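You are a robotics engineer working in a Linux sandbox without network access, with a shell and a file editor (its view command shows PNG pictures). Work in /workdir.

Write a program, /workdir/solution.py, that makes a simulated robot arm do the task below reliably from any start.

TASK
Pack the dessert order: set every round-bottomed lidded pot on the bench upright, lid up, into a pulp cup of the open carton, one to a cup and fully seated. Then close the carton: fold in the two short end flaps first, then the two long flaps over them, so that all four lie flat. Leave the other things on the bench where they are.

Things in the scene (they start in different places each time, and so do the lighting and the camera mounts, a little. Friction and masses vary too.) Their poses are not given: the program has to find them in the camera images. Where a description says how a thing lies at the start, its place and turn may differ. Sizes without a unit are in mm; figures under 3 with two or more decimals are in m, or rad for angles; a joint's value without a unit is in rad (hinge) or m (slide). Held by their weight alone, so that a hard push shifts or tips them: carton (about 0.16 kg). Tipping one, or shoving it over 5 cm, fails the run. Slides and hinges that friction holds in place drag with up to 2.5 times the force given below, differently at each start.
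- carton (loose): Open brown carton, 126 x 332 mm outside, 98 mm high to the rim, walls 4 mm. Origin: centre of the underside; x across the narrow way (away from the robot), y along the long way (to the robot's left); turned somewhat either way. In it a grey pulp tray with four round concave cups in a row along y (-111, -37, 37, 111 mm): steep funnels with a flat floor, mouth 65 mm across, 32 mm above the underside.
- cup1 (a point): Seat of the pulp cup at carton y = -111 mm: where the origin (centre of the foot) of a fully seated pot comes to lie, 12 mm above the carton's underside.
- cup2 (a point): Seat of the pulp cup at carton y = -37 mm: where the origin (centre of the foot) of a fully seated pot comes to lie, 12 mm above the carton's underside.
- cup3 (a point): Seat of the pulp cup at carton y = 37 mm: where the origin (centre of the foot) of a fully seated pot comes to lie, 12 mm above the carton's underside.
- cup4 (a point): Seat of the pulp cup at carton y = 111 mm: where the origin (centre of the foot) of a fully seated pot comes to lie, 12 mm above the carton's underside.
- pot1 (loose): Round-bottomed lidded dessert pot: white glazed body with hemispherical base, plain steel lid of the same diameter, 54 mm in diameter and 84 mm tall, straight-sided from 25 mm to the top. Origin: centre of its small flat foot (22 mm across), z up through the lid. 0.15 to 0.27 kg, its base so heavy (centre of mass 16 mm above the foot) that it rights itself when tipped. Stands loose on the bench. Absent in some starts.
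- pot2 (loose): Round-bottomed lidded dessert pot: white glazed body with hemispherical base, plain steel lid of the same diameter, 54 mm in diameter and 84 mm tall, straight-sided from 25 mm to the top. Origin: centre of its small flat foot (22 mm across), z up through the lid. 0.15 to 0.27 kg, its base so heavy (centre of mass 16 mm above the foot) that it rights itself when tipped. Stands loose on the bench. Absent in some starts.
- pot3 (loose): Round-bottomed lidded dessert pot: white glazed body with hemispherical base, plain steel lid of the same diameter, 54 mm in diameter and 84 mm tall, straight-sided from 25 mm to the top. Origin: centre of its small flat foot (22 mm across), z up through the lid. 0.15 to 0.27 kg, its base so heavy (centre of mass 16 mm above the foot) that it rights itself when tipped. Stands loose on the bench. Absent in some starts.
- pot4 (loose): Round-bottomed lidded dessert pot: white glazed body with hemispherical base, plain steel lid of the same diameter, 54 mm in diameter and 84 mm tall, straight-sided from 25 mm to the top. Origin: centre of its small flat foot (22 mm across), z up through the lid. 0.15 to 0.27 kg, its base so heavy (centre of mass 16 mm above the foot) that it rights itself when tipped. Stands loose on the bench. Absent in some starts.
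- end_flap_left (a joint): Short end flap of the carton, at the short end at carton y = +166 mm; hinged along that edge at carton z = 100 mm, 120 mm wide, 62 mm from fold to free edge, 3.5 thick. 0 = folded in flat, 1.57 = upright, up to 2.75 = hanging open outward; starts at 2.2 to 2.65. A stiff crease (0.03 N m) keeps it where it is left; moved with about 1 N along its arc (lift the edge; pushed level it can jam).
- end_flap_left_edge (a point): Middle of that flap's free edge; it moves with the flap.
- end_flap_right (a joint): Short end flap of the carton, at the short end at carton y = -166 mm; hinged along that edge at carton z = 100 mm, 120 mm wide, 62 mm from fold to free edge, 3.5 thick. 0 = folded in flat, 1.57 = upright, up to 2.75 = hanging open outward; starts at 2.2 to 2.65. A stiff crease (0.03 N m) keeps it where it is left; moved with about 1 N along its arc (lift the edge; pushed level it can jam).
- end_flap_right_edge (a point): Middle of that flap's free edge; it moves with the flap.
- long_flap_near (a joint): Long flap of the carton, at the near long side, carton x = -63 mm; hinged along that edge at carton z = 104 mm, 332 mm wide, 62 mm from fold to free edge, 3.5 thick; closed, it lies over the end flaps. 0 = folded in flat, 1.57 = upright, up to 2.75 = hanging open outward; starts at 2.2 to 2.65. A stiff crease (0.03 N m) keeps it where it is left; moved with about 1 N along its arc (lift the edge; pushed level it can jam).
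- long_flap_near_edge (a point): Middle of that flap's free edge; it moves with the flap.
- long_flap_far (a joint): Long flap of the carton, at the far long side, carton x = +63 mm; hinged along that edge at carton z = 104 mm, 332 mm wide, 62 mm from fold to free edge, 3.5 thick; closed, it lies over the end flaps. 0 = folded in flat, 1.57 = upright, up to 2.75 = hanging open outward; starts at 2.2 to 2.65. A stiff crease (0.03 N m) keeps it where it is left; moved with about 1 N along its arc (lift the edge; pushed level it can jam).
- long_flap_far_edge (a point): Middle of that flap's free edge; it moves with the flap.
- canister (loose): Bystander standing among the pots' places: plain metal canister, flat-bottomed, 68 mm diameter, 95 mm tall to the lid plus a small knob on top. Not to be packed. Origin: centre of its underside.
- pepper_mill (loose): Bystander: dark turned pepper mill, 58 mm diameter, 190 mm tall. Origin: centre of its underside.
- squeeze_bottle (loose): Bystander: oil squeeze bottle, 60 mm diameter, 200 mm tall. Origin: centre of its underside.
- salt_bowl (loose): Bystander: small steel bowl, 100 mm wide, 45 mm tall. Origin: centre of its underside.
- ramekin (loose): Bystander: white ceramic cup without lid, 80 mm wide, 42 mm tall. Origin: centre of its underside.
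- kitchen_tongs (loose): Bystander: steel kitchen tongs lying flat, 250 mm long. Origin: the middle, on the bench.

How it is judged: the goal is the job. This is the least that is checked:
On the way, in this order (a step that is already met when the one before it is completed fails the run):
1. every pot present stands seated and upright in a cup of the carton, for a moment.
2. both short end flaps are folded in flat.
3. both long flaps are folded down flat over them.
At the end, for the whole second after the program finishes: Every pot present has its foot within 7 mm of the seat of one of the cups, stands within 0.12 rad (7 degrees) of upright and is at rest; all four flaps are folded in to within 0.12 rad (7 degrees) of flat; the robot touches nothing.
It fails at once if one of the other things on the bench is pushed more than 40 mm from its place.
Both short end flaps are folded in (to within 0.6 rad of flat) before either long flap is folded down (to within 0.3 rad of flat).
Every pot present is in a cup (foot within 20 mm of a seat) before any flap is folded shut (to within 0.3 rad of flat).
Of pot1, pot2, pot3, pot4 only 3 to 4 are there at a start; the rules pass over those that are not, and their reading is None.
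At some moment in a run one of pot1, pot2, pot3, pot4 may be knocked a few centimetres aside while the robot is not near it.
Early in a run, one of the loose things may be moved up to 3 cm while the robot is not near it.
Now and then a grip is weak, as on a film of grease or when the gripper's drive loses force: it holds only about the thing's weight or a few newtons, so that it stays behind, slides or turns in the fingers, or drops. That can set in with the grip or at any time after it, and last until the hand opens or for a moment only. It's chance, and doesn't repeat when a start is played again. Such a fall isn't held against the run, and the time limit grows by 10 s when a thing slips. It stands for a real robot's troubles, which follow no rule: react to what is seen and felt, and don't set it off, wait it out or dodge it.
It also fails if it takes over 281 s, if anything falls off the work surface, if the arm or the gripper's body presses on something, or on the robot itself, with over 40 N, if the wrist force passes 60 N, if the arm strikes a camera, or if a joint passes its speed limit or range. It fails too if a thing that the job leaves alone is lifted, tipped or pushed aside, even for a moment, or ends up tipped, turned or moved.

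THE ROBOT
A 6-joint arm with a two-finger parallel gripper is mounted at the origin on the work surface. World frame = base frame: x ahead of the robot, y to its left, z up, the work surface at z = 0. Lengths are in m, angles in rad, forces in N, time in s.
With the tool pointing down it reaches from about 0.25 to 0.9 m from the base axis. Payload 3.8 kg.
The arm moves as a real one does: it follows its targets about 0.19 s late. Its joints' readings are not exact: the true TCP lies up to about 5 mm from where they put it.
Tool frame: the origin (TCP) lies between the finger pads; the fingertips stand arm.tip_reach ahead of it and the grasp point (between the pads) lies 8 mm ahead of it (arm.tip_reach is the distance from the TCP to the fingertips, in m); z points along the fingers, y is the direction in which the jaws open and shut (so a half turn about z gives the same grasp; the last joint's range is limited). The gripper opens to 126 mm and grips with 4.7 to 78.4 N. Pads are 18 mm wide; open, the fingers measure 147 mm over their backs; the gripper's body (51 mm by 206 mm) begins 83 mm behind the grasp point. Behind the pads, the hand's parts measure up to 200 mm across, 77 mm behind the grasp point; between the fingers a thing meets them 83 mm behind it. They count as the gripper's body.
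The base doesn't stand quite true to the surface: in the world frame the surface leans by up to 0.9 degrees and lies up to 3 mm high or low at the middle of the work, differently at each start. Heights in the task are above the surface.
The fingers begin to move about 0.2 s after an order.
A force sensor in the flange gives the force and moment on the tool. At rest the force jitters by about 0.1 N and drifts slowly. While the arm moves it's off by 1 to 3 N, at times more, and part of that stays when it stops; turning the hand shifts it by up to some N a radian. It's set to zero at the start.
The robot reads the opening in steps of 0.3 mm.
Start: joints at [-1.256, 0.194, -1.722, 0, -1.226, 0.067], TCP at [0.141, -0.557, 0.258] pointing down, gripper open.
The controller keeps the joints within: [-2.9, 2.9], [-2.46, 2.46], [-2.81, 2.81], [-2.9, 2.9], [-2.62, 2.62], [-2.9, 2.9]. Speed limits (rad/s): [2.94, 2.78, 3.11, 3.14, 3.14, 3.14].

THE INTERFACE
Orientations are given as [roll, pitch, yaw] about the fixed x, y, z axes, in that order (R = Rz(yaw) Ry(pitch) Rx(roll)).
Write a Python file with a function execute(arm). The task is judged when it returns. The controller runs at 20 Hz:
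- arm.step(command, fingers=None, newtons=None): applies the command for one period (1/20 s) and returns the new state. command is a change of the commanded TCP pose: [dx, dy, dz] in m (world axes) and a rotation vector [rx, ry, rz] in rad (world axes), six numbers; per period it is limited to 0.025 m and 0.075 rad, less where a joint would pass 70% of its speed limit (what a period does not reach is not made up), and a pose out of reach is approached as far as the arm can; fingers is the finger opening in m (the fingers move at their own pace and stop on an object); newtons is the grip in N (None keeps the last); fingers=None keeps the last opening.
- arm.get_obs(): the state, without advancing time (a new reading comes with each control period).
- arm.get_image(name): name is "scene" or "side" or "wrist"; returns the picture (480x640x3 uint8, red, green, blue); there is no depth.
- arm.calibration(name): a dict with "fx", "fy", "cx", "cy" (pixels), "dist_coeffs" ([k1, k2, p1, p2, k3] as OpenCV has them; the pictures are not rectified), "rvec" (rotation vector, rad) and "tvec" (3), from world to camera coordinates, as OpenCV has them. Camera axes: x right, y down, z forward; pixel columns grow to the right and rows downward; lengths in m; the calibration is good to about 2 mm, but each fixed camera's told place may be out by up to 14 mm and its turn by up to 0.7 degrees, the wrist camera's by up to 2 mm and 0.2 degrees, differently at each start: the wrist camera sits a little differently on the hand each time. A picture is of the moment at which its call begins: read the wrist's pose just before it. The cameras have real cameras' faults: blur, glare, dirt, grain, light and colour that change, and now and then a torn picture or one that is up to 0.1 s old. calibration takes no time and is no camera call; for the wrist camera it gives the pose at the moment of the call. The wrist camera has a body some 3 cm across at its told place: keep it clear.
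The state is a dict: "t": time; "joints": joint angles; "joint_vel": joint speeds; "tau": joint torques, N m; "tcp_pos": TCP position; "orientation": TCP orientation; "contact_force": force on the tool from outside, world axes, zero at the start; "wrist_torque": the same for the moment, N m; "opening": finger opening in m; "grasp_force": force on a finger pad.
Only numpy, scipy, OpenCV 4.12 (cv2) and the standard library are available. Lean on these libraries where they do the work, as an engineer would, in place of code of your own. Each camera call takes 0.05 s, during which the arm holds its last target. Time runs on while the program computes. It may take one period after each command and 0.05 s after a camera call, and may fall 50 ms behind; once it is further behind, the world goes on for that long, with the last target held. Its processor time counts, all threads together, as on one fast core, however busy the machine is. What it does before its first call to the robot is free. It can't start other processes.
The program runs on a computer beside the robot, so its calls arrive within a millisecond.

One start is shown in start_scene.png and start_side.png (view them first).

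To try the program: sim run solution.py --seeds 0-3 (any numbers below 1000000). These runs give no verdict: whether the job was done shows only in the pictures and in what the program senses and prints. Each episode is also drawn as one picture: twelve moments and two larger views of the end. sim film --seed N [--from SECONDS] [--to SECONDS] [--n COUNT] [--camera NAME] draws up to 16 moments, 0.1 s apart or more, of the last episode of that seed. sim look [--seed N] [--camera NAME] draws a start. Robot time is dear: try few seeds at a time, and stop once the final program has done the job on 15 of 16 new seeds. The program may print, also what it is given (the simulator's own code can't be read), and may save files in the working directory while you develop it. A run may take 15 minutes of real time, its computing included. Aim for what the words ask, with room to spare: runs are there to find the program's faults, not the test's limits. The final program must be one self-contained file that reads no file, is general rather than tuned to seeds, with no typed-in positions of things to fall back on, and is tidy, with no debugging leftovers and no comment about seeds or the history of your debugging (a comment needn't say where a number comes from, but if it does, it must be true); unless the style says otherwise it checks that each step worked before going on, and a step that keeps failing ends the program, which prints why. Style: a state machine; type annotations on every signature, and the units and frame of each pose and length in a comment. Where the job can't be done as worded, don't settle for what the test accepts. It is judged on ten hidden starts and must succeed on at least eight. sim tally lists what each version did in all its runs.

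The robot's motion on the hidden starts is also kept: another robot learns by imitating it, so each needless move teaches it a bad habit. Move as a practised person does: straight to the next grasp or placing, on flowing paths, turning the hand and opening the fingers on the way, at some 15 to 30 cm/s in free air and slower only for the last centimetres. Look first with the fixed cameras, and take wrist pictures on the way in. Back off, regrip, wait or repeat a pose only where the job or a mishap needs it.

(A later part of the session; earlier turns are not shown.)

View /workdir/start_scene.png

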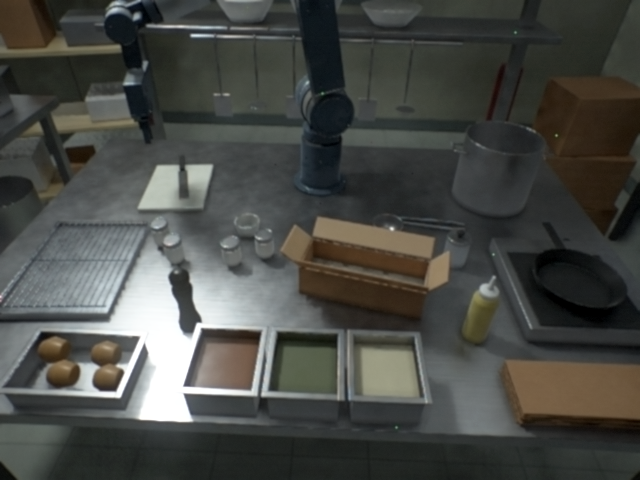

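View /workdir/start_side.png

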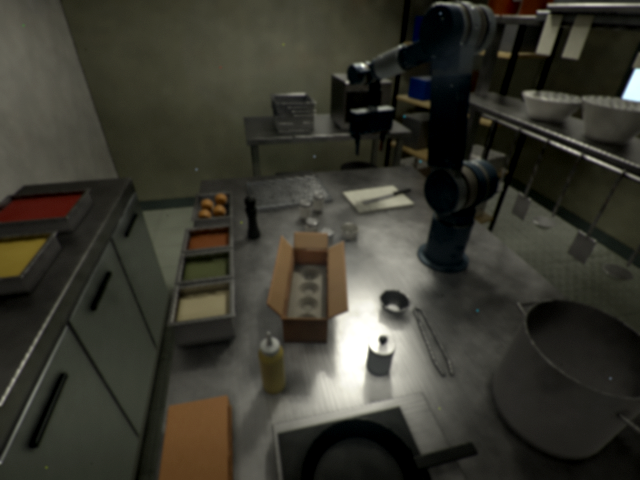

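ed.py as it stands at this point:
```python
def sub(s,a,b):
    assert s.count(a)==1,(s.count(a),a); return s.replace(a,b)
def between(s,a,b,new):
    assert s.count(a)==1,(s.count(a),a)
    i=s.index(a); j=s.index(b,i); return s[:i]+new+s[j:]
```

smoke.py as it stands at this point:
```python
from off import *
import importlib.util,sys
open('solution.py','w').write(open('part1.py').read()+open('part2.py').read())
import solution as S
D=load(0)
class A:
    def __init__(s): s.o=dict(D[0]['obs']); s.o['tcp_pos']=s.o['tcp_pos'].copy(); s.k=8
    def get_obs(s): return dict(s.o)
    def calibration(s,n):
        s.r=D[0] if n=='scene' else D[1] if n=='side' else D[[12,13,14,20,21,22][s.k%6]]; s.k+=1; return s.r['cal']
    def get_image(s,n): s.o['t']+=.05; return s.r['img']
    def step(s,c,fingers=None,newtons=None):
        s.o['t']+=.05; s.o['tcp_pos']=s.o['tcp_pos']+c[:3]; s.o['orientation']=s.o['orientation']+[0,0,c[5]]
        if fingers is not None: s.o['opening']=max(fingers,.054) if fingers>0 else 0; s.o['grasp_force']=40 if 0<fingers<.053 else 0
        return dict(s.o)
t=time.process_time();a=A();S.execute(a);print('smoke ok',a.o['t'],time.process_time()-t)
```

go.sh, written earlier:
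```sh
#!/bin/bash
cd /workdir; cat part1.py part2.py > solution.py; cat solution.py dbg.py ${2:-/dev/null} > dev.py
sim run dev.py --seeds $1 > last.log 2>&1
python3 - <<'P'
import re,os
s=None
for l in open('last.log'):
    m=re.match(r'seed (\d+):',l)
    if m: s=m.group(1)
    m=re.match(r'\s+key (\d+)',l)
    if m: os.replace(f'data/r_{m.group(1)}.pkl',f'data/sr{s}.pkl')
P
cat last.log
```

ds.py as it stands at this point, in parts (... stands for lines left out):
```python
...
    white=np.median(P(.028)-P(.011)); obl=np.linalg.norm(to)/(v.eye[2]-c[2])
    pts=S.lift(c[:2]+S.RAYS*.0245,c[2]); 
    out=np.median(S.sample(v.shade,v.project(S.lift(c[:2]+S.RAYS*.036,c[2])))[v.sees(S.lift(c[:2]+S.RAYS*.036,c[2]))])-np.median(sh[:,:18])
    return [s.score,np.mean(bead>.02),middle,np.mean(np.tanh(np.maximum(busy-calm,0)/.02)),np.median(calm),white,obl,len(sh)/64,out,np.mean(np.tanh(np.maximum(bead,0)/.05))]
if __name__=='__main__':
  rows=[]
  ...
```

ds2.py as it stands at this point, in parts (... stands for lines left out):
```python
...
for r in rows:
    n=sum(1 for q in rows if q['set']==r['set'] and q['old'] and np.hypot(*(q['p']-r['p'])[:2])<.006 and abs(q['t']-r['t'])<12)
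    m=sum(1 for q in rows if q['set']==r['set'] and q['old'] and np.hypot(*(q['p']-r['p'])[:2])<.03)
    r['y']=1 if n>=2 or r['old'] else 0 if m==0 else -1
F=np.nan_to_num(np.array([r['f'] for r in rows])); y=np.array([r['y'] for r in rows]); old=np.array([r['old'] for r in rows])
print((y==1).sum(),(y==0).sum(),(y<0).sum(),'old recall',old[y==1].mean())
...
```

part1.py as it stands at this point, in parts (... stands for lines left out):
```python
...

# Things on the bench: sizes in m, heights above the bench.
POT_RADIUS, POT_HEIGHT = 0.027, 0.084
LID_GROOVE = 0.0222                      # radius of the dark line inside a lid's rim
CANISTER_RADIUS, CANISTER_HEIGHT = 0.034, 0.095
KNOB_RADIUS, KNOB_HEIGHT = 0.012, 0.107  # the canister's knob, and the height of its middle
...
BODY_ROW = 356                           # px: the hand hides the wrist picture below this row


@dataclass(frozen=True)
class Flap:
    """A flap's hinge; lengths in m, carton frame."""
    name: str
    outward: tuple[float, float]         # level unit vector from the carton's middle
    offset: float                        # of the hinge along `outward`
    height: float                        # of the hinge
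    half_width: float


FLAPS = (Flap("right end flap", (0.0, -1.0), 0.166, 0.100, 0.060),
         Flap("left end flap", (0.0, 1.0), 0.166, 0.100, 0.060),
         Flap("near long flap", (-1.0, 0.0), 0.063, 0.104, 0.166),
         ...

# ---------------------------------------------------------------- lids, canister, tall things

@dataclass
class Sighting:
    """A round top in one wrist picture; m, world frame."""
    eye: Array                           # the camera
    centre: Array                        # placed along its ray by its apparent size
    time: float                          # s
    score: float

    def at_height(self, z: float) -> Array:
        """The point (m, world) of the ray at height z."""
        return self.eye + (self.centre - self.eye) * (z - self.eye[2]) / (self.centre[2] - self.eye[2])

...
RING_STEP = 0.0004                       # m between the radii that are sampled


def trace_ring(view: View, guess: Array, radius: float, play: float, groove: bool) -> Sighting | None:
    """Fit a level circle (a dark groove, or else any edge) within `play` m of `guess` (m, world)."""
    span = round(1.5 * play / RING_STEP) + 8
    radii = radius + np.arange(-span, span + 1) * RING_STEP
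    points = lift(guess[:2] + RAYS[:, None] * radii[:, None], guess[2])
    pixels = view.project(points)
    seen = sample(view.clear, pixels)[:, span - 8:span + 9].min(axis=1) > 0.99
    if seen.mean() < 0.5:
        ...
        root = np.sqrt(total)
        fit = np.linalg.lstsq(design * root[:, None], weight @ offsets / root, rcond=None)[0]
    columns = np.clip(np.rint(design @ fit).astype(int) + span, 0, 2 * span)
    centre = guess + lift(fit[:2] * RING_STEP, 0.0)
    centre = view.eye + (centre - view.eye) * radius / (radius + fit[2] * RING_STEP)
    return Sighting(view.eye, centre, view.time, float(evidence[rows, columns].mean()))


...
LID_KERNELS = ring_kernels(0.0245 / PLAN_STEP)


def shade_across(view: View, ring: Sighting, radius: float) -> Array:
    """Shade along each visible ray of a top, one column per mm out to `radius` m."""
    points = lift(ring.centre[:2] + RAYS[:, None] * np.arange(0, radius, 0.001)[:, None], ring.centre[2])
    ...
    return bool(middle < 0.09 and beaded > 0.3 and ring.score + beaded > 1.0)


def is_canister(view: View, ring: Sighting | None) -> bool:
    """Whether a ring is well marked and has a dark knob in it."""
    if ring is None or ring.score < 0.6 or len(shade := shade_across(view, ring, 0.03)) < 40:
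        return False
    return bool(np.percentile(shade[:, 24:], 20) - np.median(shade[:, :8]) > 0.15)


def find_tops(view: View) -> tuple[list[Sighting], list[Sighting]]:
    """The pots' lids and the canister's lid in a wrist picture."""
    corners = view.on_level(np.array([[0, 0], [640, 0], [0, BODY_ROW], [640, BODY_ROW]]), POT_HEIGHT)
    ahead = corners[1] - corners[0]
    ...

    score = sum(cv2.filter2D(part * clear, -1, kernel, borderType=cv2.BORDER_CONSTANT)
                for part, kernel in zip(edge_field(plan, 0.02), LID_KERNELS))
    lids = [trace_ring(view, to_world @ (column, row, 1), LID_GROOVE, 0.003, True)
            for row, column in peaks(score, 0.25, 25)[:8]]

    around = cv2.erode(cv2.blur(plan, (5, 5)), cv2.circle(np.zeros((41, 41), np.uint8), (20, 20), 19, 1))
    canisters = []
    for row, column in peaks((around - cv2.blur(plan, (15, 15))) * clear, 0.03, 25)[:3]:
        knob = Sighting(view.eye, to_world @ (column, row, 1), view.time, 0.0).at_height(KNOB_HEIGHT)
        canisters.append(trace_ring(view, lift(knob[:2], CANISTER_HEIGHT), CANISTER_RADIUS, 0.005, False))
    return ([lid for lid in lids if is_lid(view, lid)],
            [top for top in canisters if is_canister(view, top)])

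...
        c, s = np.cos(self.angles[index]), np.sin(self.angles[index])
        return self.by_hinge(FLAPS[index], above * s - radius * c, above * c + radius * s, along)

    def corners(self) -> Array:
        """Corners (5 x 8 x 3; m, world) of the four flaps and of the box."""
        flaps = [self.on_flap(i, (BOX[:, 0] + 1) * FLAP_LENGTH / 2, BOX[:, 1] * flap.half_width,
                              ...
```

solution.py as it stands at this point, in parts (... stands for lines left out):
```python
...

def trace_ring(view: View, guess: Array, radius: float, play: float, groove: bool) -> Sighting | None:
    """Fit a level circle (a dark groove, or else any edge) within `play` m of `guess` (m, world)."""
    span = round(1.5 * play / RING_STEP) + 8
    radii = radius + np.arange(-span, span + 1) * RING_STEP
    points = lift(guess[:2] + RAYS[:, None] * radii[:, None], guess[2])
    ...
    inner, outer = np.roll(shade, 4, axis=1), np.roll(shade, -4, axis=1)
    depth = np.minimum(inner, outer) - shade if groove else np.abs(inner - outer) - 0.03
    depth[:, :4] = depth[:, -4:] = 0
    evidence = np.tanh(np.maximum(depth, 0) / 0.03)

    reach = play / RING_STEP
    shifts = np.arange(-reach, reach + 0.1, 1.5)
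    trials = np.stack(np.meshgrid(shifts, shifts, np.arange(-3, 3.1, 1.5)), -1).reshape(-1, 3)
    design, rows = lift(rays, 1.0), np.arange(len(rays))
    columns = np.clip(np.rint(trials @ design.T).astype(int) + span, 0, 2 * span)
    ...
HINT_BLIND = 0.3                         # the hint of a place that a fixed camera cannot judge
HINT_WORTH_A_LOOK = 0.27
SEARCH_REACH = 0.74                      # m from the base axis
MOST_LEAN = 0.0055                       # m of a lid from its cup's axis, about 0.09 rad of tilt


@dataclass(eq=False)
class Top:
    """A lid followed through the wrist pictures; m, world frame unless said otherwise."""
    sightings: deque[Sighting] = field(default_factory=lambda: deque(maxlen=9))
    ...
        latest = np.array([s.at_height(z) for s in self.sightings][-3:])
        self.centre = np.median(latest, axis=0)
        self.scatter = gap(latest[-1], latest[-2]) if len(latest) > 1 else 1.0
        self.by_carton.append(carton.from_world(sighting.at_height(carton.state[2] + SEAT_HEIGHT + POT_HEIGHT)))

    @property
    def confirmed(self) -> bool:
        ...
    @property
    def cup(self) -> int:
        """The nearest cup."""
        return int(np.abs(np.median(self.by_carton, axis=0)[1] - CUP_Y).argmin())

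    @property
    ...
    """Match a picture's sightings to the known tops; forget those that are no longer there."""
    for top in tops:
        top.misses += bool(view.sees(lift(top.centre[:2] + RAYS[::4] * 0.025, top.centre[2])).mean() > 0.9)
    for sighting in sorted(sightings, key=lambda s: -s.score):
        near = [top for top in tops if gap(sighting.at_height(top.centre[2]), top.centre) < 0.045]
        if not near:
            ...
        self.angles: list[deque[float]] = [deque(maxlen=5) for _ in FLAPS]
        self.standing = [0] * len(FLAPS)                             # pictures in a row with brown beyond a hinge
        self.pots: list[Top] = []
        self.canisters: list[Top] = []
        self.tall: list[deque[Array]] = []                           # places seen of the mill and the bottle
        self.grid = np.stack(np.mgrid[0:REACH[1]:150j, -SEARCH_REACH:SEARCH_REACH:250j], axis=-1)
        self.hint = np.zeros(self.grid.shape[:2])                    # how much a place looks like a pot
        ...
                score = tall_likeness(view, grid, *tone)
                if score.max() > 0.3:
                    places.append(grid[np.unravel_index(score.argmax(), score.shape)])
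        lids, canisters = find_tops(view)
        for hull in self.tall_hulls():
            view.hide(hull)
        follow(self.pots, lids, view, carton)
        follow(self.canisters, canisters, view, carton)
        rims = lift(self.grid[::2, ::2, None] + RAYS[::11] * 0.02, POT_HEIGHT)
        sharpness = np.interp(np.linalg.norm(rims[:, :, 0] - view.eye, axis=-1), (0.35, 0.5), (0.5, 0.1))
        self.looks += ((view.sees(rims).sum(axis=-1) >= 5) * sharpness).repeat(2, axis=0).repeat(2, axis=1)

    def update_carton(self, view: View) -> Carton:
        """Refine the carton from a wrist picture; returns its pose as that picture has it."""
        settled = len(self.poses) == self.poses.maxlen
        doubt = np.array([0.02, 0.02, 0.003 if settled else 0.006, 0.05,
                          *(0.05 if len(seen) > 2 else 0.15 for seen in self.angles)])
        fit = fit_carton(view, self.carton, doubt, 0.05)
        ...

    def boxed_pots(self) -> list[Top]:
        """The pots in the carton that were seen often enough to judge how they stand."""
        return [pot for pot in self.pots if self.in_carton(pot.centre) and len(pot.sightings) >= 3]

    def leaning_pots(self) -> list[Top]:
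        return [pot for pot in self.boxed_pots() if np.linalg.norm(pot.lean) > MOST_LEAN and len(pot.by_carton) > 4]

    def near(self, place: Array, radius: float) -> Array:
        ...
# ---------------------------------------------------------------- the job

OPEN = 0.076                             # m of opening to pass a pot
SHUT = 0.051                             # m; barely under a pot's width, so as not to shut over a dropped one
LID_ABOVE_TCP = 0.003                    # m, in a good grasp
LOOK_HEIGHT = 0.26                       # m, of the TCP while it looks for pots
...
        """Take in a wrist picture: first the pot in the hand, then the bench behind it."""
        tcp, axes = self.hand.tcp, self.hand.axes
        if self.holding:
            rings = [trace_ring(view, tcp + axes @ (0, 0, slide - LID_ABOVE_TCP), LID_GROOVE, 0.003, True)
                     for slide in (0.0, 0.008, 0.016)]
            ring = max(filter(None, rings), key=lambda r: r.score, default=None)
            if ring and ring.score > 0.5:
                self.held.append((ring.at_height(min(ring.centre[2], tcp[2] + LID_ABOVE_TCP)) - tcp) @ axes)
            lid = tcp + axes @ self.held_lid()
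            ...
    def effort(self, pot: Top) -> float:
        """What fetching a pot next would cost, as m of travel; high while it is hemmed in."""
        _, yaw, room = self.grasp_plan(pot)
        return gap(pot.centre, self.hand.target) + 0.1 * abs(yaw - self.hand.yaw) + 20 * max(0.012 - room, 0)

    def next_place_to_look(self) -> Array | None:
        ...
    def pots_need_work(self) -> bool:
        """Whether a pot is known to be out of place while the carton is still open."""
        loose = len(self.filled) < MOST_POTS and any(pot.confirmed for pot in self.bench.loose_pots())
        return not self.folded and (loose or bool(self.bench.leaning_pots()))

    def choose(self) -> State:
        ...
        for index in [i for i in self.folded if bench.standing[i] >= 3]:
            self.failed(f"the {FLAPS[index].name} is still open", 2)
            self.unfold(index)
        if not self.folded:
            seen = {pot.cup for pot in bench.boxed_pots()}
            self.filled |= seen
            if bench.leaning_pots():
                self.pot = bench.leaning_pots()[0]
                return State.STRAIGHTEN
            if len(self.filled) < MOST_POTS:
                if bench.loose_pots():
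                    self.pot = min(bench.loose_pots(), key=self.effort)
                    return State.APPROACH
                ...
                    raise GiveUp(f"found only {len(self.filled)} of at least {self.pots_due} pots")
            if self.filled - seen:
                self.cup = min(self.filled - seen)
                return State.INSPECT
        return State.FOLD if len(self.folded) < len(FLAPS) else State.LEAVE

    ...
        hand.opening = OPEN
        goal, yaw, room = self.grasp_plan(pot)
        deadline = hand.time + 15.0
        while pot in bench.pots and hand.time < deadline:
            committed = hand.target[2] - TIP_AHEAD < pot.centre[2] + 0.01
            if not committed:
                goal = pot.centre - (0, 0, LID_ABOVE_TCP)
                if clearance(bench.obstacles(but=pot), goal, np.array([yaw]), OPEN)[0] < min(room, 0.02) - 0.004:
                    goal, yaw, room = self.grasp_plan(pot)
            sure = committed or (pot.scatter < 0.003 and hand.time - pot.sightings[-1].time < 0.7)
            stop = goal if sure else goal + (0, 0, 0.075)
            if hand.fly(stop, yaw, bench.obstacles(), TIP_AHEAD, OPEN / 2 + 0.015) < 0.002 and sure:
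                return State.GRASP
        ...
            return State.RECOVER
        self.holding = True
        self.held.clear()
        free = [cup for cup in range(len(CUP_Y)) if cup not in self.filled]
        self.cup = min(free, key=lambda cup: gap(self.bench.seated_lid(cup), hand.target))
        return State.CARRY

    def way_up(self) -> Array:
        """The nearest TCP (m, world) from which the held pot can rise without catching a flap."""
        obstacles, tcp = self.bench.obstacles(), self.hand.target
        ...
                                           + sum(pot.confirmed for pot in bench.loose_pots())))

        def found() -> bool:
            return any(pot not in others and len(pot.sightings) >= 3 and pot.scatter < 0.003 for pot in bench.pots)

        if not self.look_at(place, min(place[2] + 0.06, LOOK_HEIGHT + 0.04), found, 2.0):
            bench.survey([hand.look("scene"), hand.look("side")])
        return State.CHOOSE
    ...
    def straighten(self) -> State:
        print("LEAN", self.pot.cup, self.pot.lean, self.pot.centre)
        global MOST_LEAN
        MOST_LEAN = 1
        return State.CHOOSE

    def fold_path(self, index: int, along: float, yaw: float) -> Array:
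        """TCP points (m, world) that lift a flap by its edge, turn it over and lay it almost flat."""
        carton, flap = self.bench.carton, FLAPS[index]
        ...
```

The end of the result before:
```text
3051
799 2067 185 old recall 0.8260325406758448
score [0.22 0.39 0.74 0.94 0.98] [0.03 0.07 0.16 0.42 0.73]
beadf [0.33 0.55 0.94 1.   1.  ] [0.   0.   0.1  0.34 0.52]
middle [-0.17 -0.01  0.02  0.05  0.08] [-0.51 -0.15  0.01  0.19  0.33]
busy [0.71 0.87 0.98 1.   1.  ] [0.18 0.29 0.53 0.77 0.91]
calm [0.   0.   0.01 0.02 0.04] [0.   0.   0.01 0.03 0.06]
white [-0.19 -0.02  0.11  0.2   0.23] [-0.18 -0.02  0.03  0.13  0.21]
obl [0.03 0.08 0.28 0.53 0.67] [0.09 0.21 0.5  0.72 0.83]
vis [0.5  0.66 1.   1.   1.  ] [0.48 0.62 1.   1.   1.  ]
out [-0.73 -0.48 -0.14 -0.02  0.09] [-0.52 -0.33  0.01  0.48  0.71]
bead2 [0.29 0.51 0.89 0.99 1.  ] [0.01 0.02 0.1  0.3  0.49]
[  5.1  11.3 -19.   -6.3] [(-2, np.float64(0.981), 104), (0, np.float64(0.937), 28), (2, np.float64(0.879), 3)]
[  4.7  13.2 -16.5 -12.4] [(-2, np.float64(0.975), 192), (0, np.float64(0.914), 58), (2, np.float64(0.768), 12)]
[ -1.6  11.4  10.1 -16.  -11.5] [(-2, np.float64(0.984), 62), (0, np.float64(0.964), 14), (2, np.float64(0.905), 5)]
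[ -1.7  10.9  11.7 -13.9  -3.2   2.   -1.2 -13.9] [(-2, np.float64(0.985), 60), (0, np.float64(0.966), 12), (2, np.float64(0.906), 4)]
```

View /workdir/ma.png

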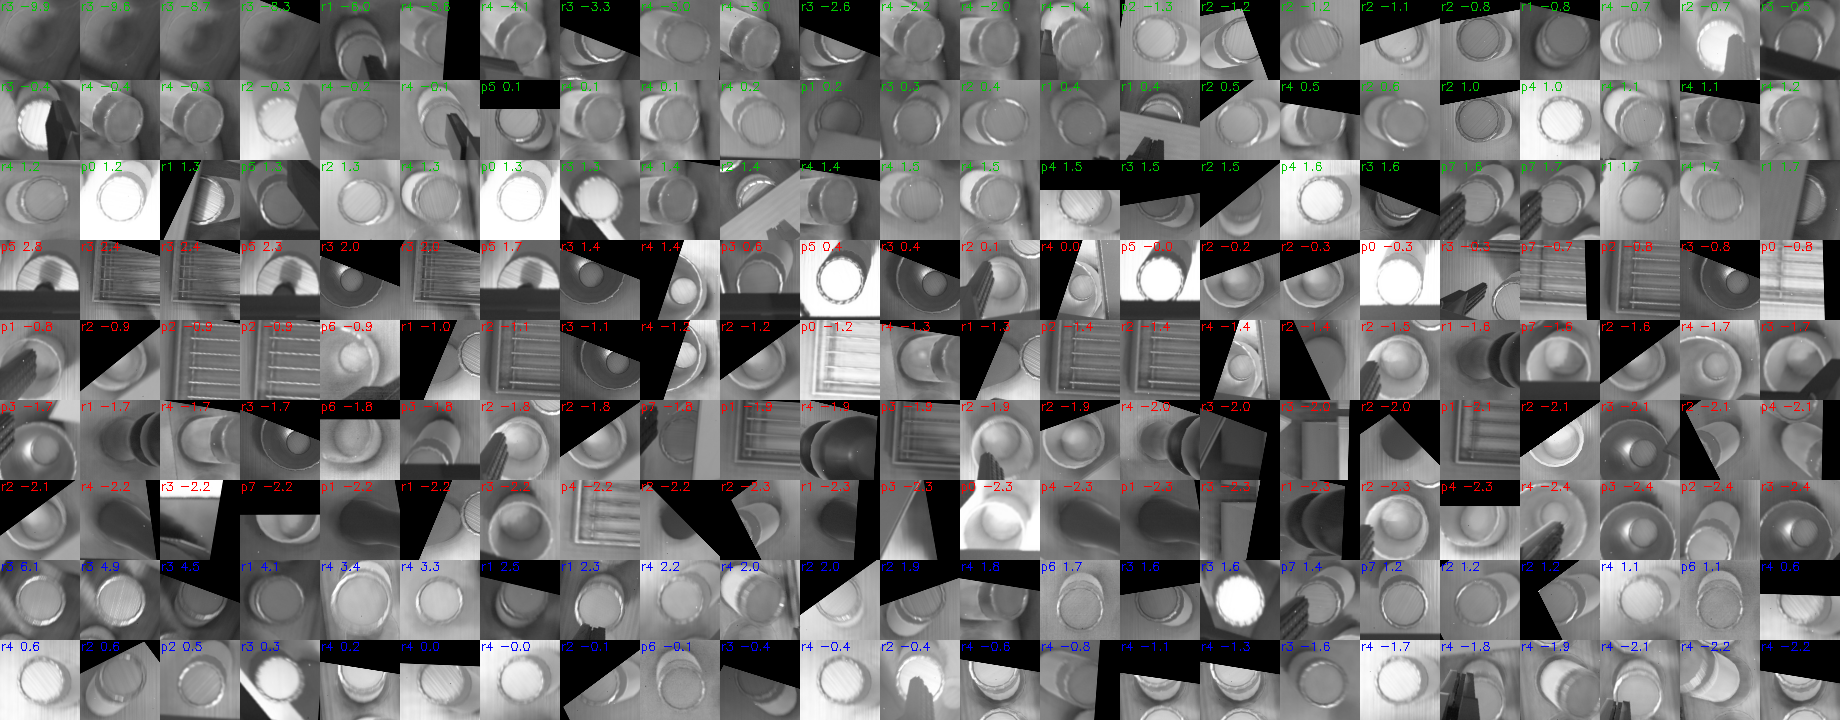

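```bash
cd /workdir; python3 - <<'E'
from ed import *
s=open('part1.py').read()
s=sub(s,'''    evidence = np.tanh(np.maximum(depth, 0) / 0.03)
''','''    evidence = np.tanh(np.maximum(depth, 0) / 0.03)
    if groove:                                                       # with the bright bead 2 mm outside it
        bead = shade - np.maximum(np.roll(shade, 5, axis=1), np.roll(shade, -5, axis=1))
        evidence[:, :-10] += 0.5 * np.tanh(np.maximum(bead[:, 5:-5], 0) / 0.03)
''').replace("span = round(1.5 * play / RING_STEP) + 8","span = round(1.5 * play / RING_STEP) + 14")
open('part1.py','w').write(s)
s=open('ds.py').read()
s=s.replace("np.mean(np.tanh(np.maximum(bead,0)/.05))]","np.ptp(np.median(sh[:,:20],0)),np.median(np.abs(sh[:,:19]-np.roll(sh[:,:19],4,0)))]")
open('ds.py','w').write(s)
s=open('ds2.py').read()
s=s.replace("bead2","flat rough").replace("n>=2 or r['old']","n>=2 and r['f'][1]>.15 or r['old'] and n>=2").replace("z=fit(","fit(")
s=s.replace("\nL=[]","\nfl=np.minimum(F[:,9],.3);fit(np.c_[F[:,0],F[:,1],F[:,3],fl]);fit(np.c_[F[:,0],F[:,1],F[:,3],fl,F[:,4],F[:,7]]);z=fit(np.c_[F[:,1],F[:,3],fl,np.minimum(F[:,4],.05)])\nL=[]")
open('ds2.py','w').write(s)
E
cat part1.py part2.py > solution.py; python3 ds.py 1 2 3 4 2>&1 | tail -1; python3 ds2.py | sed 's/np.float64//g'
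```

View /workdir/ma.png

```text
3052
814 2001 237 old recall 0.9299754299754299
score [0.35 0.57 1.1  1.42 1.47] [0.03 0.08 0.19 0.43 0.74]
beadf [0.36 0.59 0.94 1.   1.  ] [0.   0.   0.12 0.39 0.58]
middle [-0.16 -0.    0.02  0.05  0.08] [-0.49 -0.14  0.01  0.18  0.28]
busy [0.69 0.87 0.99 1.   1.  ] [0.18 0.3  0.53 0.77 0.91]
calm [0.   0.   0.01 0.02 0.04] [0.   0.   0.01 0.03 0.05]
white [-0.21 -0.01  0.11  0.2   0.23] [-0.14 -0.02  0.04  0.13  0.21]
obl [0.03 0.08 0.28 0.53 0.67] [0.09 0.2  0.51 0.73 0.83]
vis [0.5  0.64 1.   1.   1.  ] [0.48 0.62 1.   1.   1.  ]
out [-0.72 -0.48 -0.14 -0.02  0.1 ] [-0.49 -0.32  0.02  0.48  0.7 ]
flat [0.02 0.03 0.04 0.08 0.26] [0.01 0.02 0.09 0.32 0.69]
rough [0.   0.   0.01 0.02 0.04] [0.   0.   0.01 0.04 0.06]
[  8.2  10.2 -22.1  -7.8] [(-2, (0.983), 89), (0, (0.951), 24), (2, (0.908), 1)]
[  7.8   7.2 -17.8  -9.4] [(-2, (0.975), 150), (0, (0.931), 31), (2, (0.828), 7)]
[  3.3  10.8   7.7 -20.5 -11.6] [(-2, (0.988), 64), (0, (0.972), 12), (2, (0.925), 4)]
[  3.1  10.4   9.2 -18.8  -2.5   1.6  -1.3 -13.6] [(-2, (0.988), 61), (0, (0.968), 10), (2, (0.925), 3)]
[  3.6  12.9   6.7 -25.  -10.6] [(-2, (0.988), 50), (0, (0.974), 9), (2, (0.931), 3)]
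[  3.8  13.    6.6 -24.6  -5.9   0.3 -10.8] [(-2, (0.988), 50), (0, (0.974), 9), (2, (0.932), 3)]
[ 14.    9.1 -23.5  -2.5 -11.4] [(-2, (0.988), 56), (0, (0.974), 7), (2, (0.934), 3)]
```

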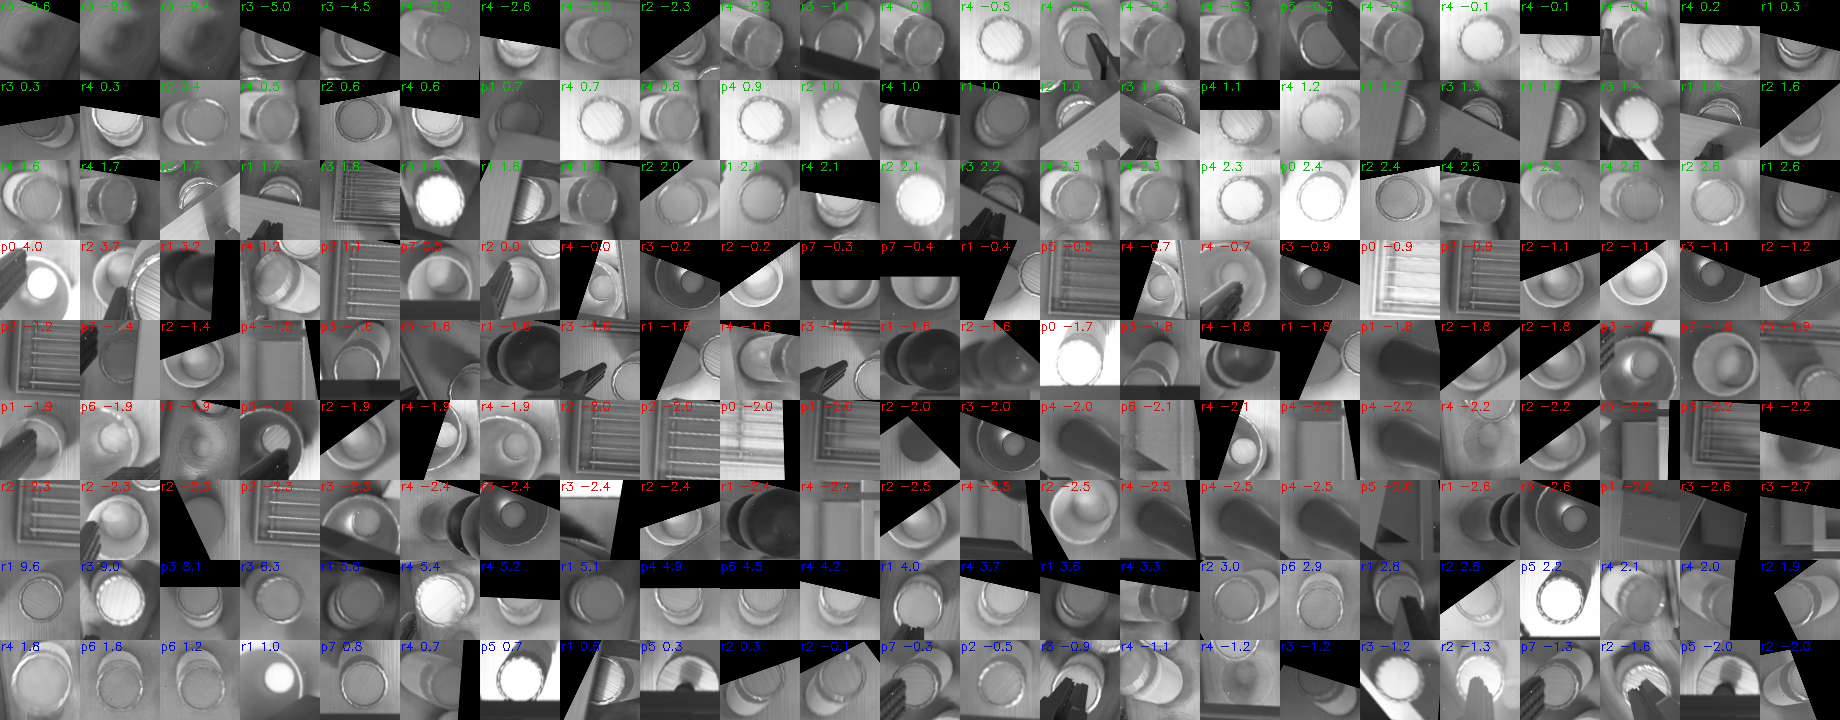

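```bash
cd /workdir; python3 - <<'E'
from ed import *
s=open('part1.py').read()
s=sub(s,"LID_GROOVE =","BALL_HEIGHT = 0.025                      # centre of a pot's round base, about which it leans\nLID_GROOVE =")
s=between(s,"@dataclass\nclass Sighting","    def at_height",'''@dataclass
class Sighting:
    """A round top in one wrist picture; m, world frame."""
    eye: Array                           # the camera
    centre: Array                        # placed along its ray by its apparent size
    time: float                          # s
    score: float = 0.0                   # how well marked the ring is
    shown: float = 1.0                   # the share of the ring that is in view
    odds: float = 0.0                    # log odds of its being a pot's lid

''')
s=between(s,"def trace_ring(","    pixels = view.project(points)",'''LEVEL = np.eye(3)[:2]                    # two unit vectors that span a level plane


def trace_ring(view: View, guess: Array, radius: float, play: float, groove: bool,
               plane: Array = LEVEL) -> Sighting | None:
    """Fit a circle (a lid's groove, or else any edge) within `play` m of `guess` (m, world)."""
    span = round(1.5 * play / RING_STEP) + 14
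    radii = radius + np.arange(-span, span + 1) * RING_STEP
    points = guess + (RAYS @ plane)[:, None] * radii[:, None]
''')
s=sub(s,"centre = guess + lift(fit[:2] * RING_STEP, 0.0)","centre = guess + fit[:2] @ plane * RING_STEP")
s=sub(s,"float(evidence[rows, columns].mean()))","float(evidence[rows, columns].mean()), float(seen.mean()))")
s=between(s,"def shade_across(","def is_canister",'''def shade_across(view: View, ring: Sighting, plane: Array = LEVEL) -> Array:
    """Shade along each visible ray of a top, one column per mm out to 29 mm."""
    points = ring.centre + (RAYS @ plane)[:, None] * np.arange(30)[:, None] * 0.001
    return sample(view.shade, view.project(points))[view.sees(points[:, -8:]).all(axis=1)]


def trace_lid(view: View, guess: Array, play: float = 0.003, plane: Array = LEVEL) -> Sighting | None:
    """Fit a lid near `guess` (m, world) and rate it: a bright bead around an even, calm middle."""
    ring = trace_ring(view, guess, LID_GROOVE, play, True, plane)
    if ring is None or len(shade := shade_across(view, ring, plane)) < 20:
        return None
    bead = shade[:, 23:27].max(axis=1) - np.maximum(shade[:, 21:24].min(axis=1), shade[:, 26:].min(axis=1))
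    ripple = np.abs(np.diff(shade, axis=1))
    busy_rim = np.tanh(np.maximum(ripple[:, 20:28].mean(axis=1) - ripple[:, 4:18].mean(axis=1), 0) / 0.02)
    uneven = min(np.ptp(np.median(shade[:, :20], axis=0)), 0.3)
    ring.odds = float(3.6 * ring.score + 13 * np.mean(bead > 0.02) + 6.7 * busy_rim.mean() - 25 * uneven - 10.6)
    return ring


''')
s=sub(s,"shade_across(view, ring, 0.03)) < 40","shade_across(view, ring)) < 40")
s=sub(s,"lids = [trace_ring(view, to_world @ (column, row, 1), LID_GROOVE, 0.003, True)\n            for row, column in peaks(score, 0.25, 25)[:8]]","lids = [trace_lid(view, to_world @ (column, row, 1)) for row, column in peaks(score, 0.22, 25)[:10]]")
s=sub(s,"view.time, 0.0).at_height","view.time).at_height")
s=between(s,"    return ([lid for lid in lids","\n\n\n","    return list(filter(None, lids)), [top for top in canisters if is_canister(view, top)]")
s=sub(s,'"""The pots\' lids and the canister\'s lid in a wrist picture."""','"""The rings in a wrist picture that may be pots\' lids, and those that are the canister\'s."""')
s=sub(s,"    def corners(self)",'''    def leaning_lid(self, cup: int, lean: Array) -> tuple[Array, Array]:
        """Centre (m, world) and plane of the lid of a pot in a cup, `lean` (x, y; m, carton) off its axis."""
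        arm = POT_HEIGHT - BALL_HEIGHT
        axis = lift(lean, np.sqrt(max(arm ** 2 - lean @ lean, 0.03 ** 2)))
        across = np.cross((0.0, 1.0, 0.0), axis)
        plane = np.array([across, np.cross(axis, across)]) @ turn(self.yaw).T
        return (self.to_world(axis + (0.0, CUP_Y[cup], SEAT_HEIGHT + BALL_HEIGHT)),
                plane / np.linalg.norm(plane, axis=1, keepdims=True))

    def corners(self)''')
open('part1.py','w').write(s)

s=open('part2.py').read()
s=sub(s,"        self.by_carton.append(carton.from_world(sighting.at_height(carton.state[2] + SEAT_HEIGHT + POT_HEIGHT)))\n",
"""        upright = carton.from_world(sighting.at_height(carton.state[2] + SEAT_HEIGHT + POT_HEIGHT))
        cup = nearest_cup(upright)
        sunk = carton.leaning_lid(cup, upright[:2] - (0.0, CUP_Y[cup]))[0][2]    # a leaning lid lies lower
        self.by_carton.append(carton.from_world(sighting.at_height(sunk)))
""")
s=sub(s,"        return int(np.abs(np.median(self.by_carton, axis=0)[1] - CUP_Y).argmin())","        return nearest_cup(np.median(self.by_carton, axis=0))")
s=sub(s,"@dataclass(eq=False)\nclass Top",'''def nearest_cup(point: Array) -> int:
    """The cup nearest a point (m, carton frame)."""
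    return int(np.abs(point[1] - np.array(CUP_Y)).argmin())


@dataclass(eq=False)
class Top''')
s=sub(s,"MOST_LEAN =","LID_NEW, LID_AGAIN, LID_MAYBE = 1.5, -0.5, -3.5      # log odds to accept a new lid, a known one, a doubt\nMOST_LEAN =")
s=sub(s,"key=lambda s: -s.score):","key=lambda s: -s.odds):")
s=between(s,"        lids, canisters = find_tops(view)","        rims = ",'''        for hull in self.tall_hulls():
            view.hide(hull)
        rings, canisters = find_tops(view)
        follow(self.canisters, canisters, view, carton)
        if self.suspect_cups:
            self.suspect_cups.rotate()
            rings += self.find_leaning_lid(view, carton, self.suspect_cups[0])
        for ring in rings:
            if ring.odds > LID_MAYBE:                                # such a place must not count as empty
                view.hide(lift(ring.centre[:2] + RAYS[::8] * 0.02, ring.centre[2]))
        follow(self.pots, [ring for ring in rings if self.is_lid(ring)], view, carton)
''')
s=sub(s,"    def update_carton(",'''    def is_lid(self, ring: Sighting) -> bool:
        """Whether to take a ring for a pot's lid; one is taken more readily where a pot is known."""
        place = ring.at_height(POT_HEIGHT)
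        if any(gap(place, top.centre) < 0.04 for top in self.canisters if top.confirmed):
            return False
        known = any(gap(ring.at_height(pot.centre[2]), pot.centre) < 0.008 for pot in self.pots)
        return ring.odds > LID_AGAIN if known else ring.odds > LID_NEW and ring.shown > 0.7

    @staticmethod
    def find_leaning_lid(view: View, carton: Carton, cup: int) -> list[Sighting]:
        """The best ring, if any, of all the ways in which a pot could lean in a cup."""
        leans = [lean for lean in bench_grid(np.zeros(2), 0.04, 0.008).reshape(-1, 2) if np.hypot(*lean) < 0.045]
        poses = (carton.leaning_lid(cup, lean) for lean in leans)
        rings = filter(None, (trace_lid(view, centre, 0.004, plane) for centre, plane in poses))
        return sorted(rings, key=lambda ring: -ring.odds)[:1]

    def update_carton(''')
s=sub(s,"        self.canisters: list[Top] = []\n","        self.suspect_cups: deque[int] = deque()                      # to be searched for a leaning pot\n        self.canisters: list[Top] = []\n")
s=sub(s,"and len(pot.sightings) >= 3]","and len(pot.sightings) >= 4]")
s=sub(s,"""        return [pot for pot in self.boxed_pots() if np.linalg.norm(pot.lean) > MOST_LEAN and len(pot.by_carton) > 4]""",
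'''        """The pots that lean in their cups and are not under a folded flap."""
        shut = self.carton.angles == 0
        covered = (shut[[0, 2, 3]].any(), shut[2:].any(), shut[2:].any(), shut[1:].any())
        return [pot for pot in self.boxed_pots() if np.linalg.norm(pot.lean) > MOST_LEAN and not covered[pot.cup]]''')
s=sub(s,"""            rings = [trace_ring(view, tcp + axes @ (0, 0, slide - LID_ABOVE_TCP), LID_GROOVE, 0.003, True)
                     for slide in (0.0, 0.008, 0.016)]""","""            rings = [trace_lid(view, tcp + axes @ (0, 0, slide - LID_ABOVE_TCP)) for slide in (0.0, 0.008, 0.016)]""")
s=sub(s,"if ring and ring.score > 0.5:","if ring and ring.score > 0.7:")
s=sub(s,"+ 20 * max(0.012 - room, 0)","+ 20 * max(0.012 - room, 0) + 0.3 * (not pot.confirmed))").replace("return gap(pot.centre, self.hand.target) + 0.1 * abs(yaw - self.hand.yaw) + 20","return (gap(pot.centre, self.hand.target) + 0.1 * abs(yaw - self.hand.yaw)\n                + 20")
s=sub(s,"""is known to be out of place while the carton is still open.\"\"\"""","""is known to be out of place while that can still be put right.\"\"\"""")
s=sub(s,"return not self.folded and (loose or bool(self.bench.leaning_pots()))","return (loose and not self.folded) or bool(self.bench.leaning_pots())")
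s=between(s,"        if not self.folded:\n            seen","            if len(self.filled) < MOST_POTS:\n                if bench.loose",'''        seen = {pot.cup for pot in bench.boxed_pots()}
        self.filled |= seen
        if bench.leaning_pots():
            self.pot = bench.leaning_pots()[0]
            return State.STRAIGHTEN
        if not self.folded:
''')
s=sub(s,"""        while pot in bench.pots and hand.time < deadline:
            committed = hand.target[2] - TIP_AHEAD < pot.centre[2] + 0.01
""","""        committed = False                                            # once the fingers are about to pass the lid
        while (committed or pot in bench.pots) and hand.time < deadline:
""")
s=sub(s,"            stop = goal if sure else","            committed = sure and gap(goal, hand.target) < 0.004 and hand.target[2] < goal[2] + 0.03\n            stop = goal if sure else")
s=between(s,"        free = [cup for cup in range(len(CUP_Y))","        return State.CARRY",'''        self.cup = self.cup_for(hand.target)
''')
s=sub(s,"    def way_up(",'''    def cup_for(self, place: Array) -> int:
        """A free cup for the pot from `place` (m, world), leaving nearer ones for the pots beside it.

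        That way no pot is carried over a packed one.
        """
        bench = self.bench
        free = sorted(set(range(len(CUP_Y))) - self.filled, key=lambda cup: gap(bench.seated_lid(cup), place))
        side = bench.carton.from_world(place)[1]
        beside = sum(bench.carton.from_world(pot.centre)[1] * side > 0 for pot in bench.loose_pots())
        return free[min(beside, len(free) - 1)]

    def way_up(''')
s=between(s,"        if not self.look_at(place, min(place[2] + 0.06","    def fold_path(",'''        height = min(place[2] + 0.06, LOOK_HEIGHT + 0.04)
        if self.look_at(place, height, found, 1.2):
            return State.CHOOSE
        if bench.in_carton(place, FLAP_LENGTH + 0.05):
            free = set(range(len(CUP_Y))) - self.filled
            for cup in sorted(free, key=lambda cup: gap(bench.seated_lid(cup), place)):
                if self.look_into(cup, found):
                    return State.CHOOSE
        bench.survey([hand.look("scene"), hand.look("side")])
        bench.hint[bench.near(place, 0.2)] += 0.15
        return State.CHOOSE

    def look_into(self, cup: int, done: Callable[[], bool]) -> bool:
        """Hover over a cup until `done`; if that takes long, allow for a pot that leans far over."""
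        place = self.bench.seated_lid(cup)
        if not self.look_at(place, 0.2, done, 0.4):
            self.bench.suspect_cup = cup
            self.look_at(place, 0.2, done, 1.8)
            self.bench.suspect_cup = None
        return done()

    def inspect(self) -> State:
        """Look into a cup whose pot has not been seen standing in it."""
        if not self.look_into(self.cup, lambda: any(pot.cup == self.cup for pot in self.bench.boxed_pots())):
            self.failed("a pot is missing from its cup", 2)
            self.pots_due = max(self.pots_due, len(self.filled))
            self.filled.remove(self.cup)
        return State.CHOOSE

    def straighten(self) -> State:
        """Right a leaning pot: straddle its lid, push it over the cup's axis, squeeze and let go."""
        hand, bench, pot = self.hand, self.bench, self.pot
        self.failed("a pot leans in its cup", 6)
        axis = bench.seated_lid(pot.cup) - (0, 0, LID_ABOVE_TCP + 0.003)
        lean = turn(bench.carton.yaw) @ lift(pot.lean, 0.0)
        obstacles, plans = bench.obstacles(but=pot), []
        for yaw in {within_wrist_range(hand.yaw + twist, axis) for twist in np.arange(-1.6, 1.6, 0.1)}:
            left = turn(yaw)[:, 0] * (turn(yaw)[:, 0] @ lean)        # the lean that such a squeeze leaves
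            room = min(clearance(obstacles, axis + at, np.array([yaw]), NARROW)[0] for at in (lean, left))
            cost = np.linalg.norm(left) + 5 * max(0.003 - room, 0) + 0.001 * abs(yaw - hand.yaw)
            plans.append((cost, yaw, axis + left))
        _, yaw, end = min(plans, key=lambda plan: plan[0])
        hand.opening = NARROW
        while hand.fly(axis + lean, yaw, bench.obstacles(), TIP_AHEAD, NARROW / 2 + 0.015) > 0.002:
            pass
        hand.trace(np.array([axis + lean, end]), 0.05)
        hand.set_fingers(SHUT, lambda: hand.obs["grasp_force"] > 0.8 * GRIP)
        hand.set_fingers(NARROW, lambda: hand.obs["opening"] > 2 * POT_RADIUS + 0.004)
        bench.pots = [other for other in bench.pots if gap(other.centre, axis) > 0.05]
        hand.rise(0.04)
        self.cup = pot.cup
        return State.INSPECT

''')
s=sub(s,"        self.suspect_cups: deque[int] = deque()                      # to be","        self.suspect_cup: int | None = None                          # to be")
s=sub(s,"""        if self.suspect_cups:
            self.suspect_cups.rotate()
            rings += self.find_leaning_lid(view, carton, self.suspect_cups[0])""","""        if self.suspect_cup is not None:
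            rings += self.find_leaning_lid(view, carton, self.suspect_cup)""")
s=sub(s,"SHUT = 0.051","NARROW = 0.068                           # m of opening to pass a pot inside the carton\nSHUT = 0.051")
s=sub(s,"pot not in others and len(pot.sightings) >= 3","pot not in others and len(pot.sightings) >= 4")
s=sub(s,"self.cup = pot.cup\n        return State.INSPECT","return State.INSPECT")
s=sub(s,"        axis = bench.seated_lid(pot.cup) -","        self.cup = pot.cup\n        axis = bench.seated_lid(self.cup) -")
open('part2.py','w').write(s)
E
python3 smoke.py | tail -2 && ./go.sh 4 inj1.py
```

```text
Stopped: the pot is not where it was seen, 5 times.
smoke ok 93.09999999999685 24.683027611
seed 4: ran (23.34 s, 0.99 s of it while the program computed)
  peaks (forces smoothed over 0.04 s; joint_speed as a share of its limit): {'wrist_N': 1.66, 'joint_speed': 0.33}
  printed:
      0.9 search   [ 0.141 -0.557  0.256] -1.32 
      4.3 approach [ 0.234 -0.602  0.089] -0.42 pot [ 0.2401 -0.6006  0.0846] n=9 cartonframe [-0.2178 -0.7389]
    5.3 s: the fingers closed on no pot
      6.3 recover  [ 0.235 -0.603  0.124] -0.42 
      7.1 approach [ 0.238 -0.601  0.091] -0.29 pot [ 0.2404 -0.5973  0.084 ] n=8 cartonframe [-0.218  -0.7356]
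    8.1 s: the fingers closed on no pot
     11.1 recover  [ 0.238 -0.601  0.141] -0.29 
     14.4 approach [ 0.237 -0.588  0.1  ] 0.11 pot [ 0.2369 -0.5875  0.0887] n=9 cartonframe [-0.2226 -0.7264]
    15.4 s: the fingers closed on no pot
     16.4 recover  [ 0.24  -0.589  0.136] 0.11 
     17.8 approach [ 0.238 -0.586  0.091] 0.36 pot [ 0.2397 -0.5812  0.09  ] n=9 cartonframe [-0.2207 -0.7198]
    18.8 s: the fingers closed on no pot
     19.4 recover  [ 0.236 -0.582  0.087] 0.36 
     20.9 approach [ 0.24  -0.583  0.091] 0.32 pot [ 0.241  -0.5816  0.0844] n=9 cartonframe [-0.2194 -0.72  ]
    21.9 s: the fingers closed on no pot
    GIVEUP the fingers closed on no pot, 5 times
    key 237556
seed 4 drawn, picture: /workdir/pics/film_19_4.png
1 run
Traceback (most recent call last):
  File "<stdin>", line 79, in <module>
  File "/workdir/ed.py", line 2, in sub
    assert s.count(a)==1,(s.count(a),a); return s.replace(a,b)
           ^^^^^^^^^^^^^
AssertionError: (2, 'MOST_LEAN =')
```

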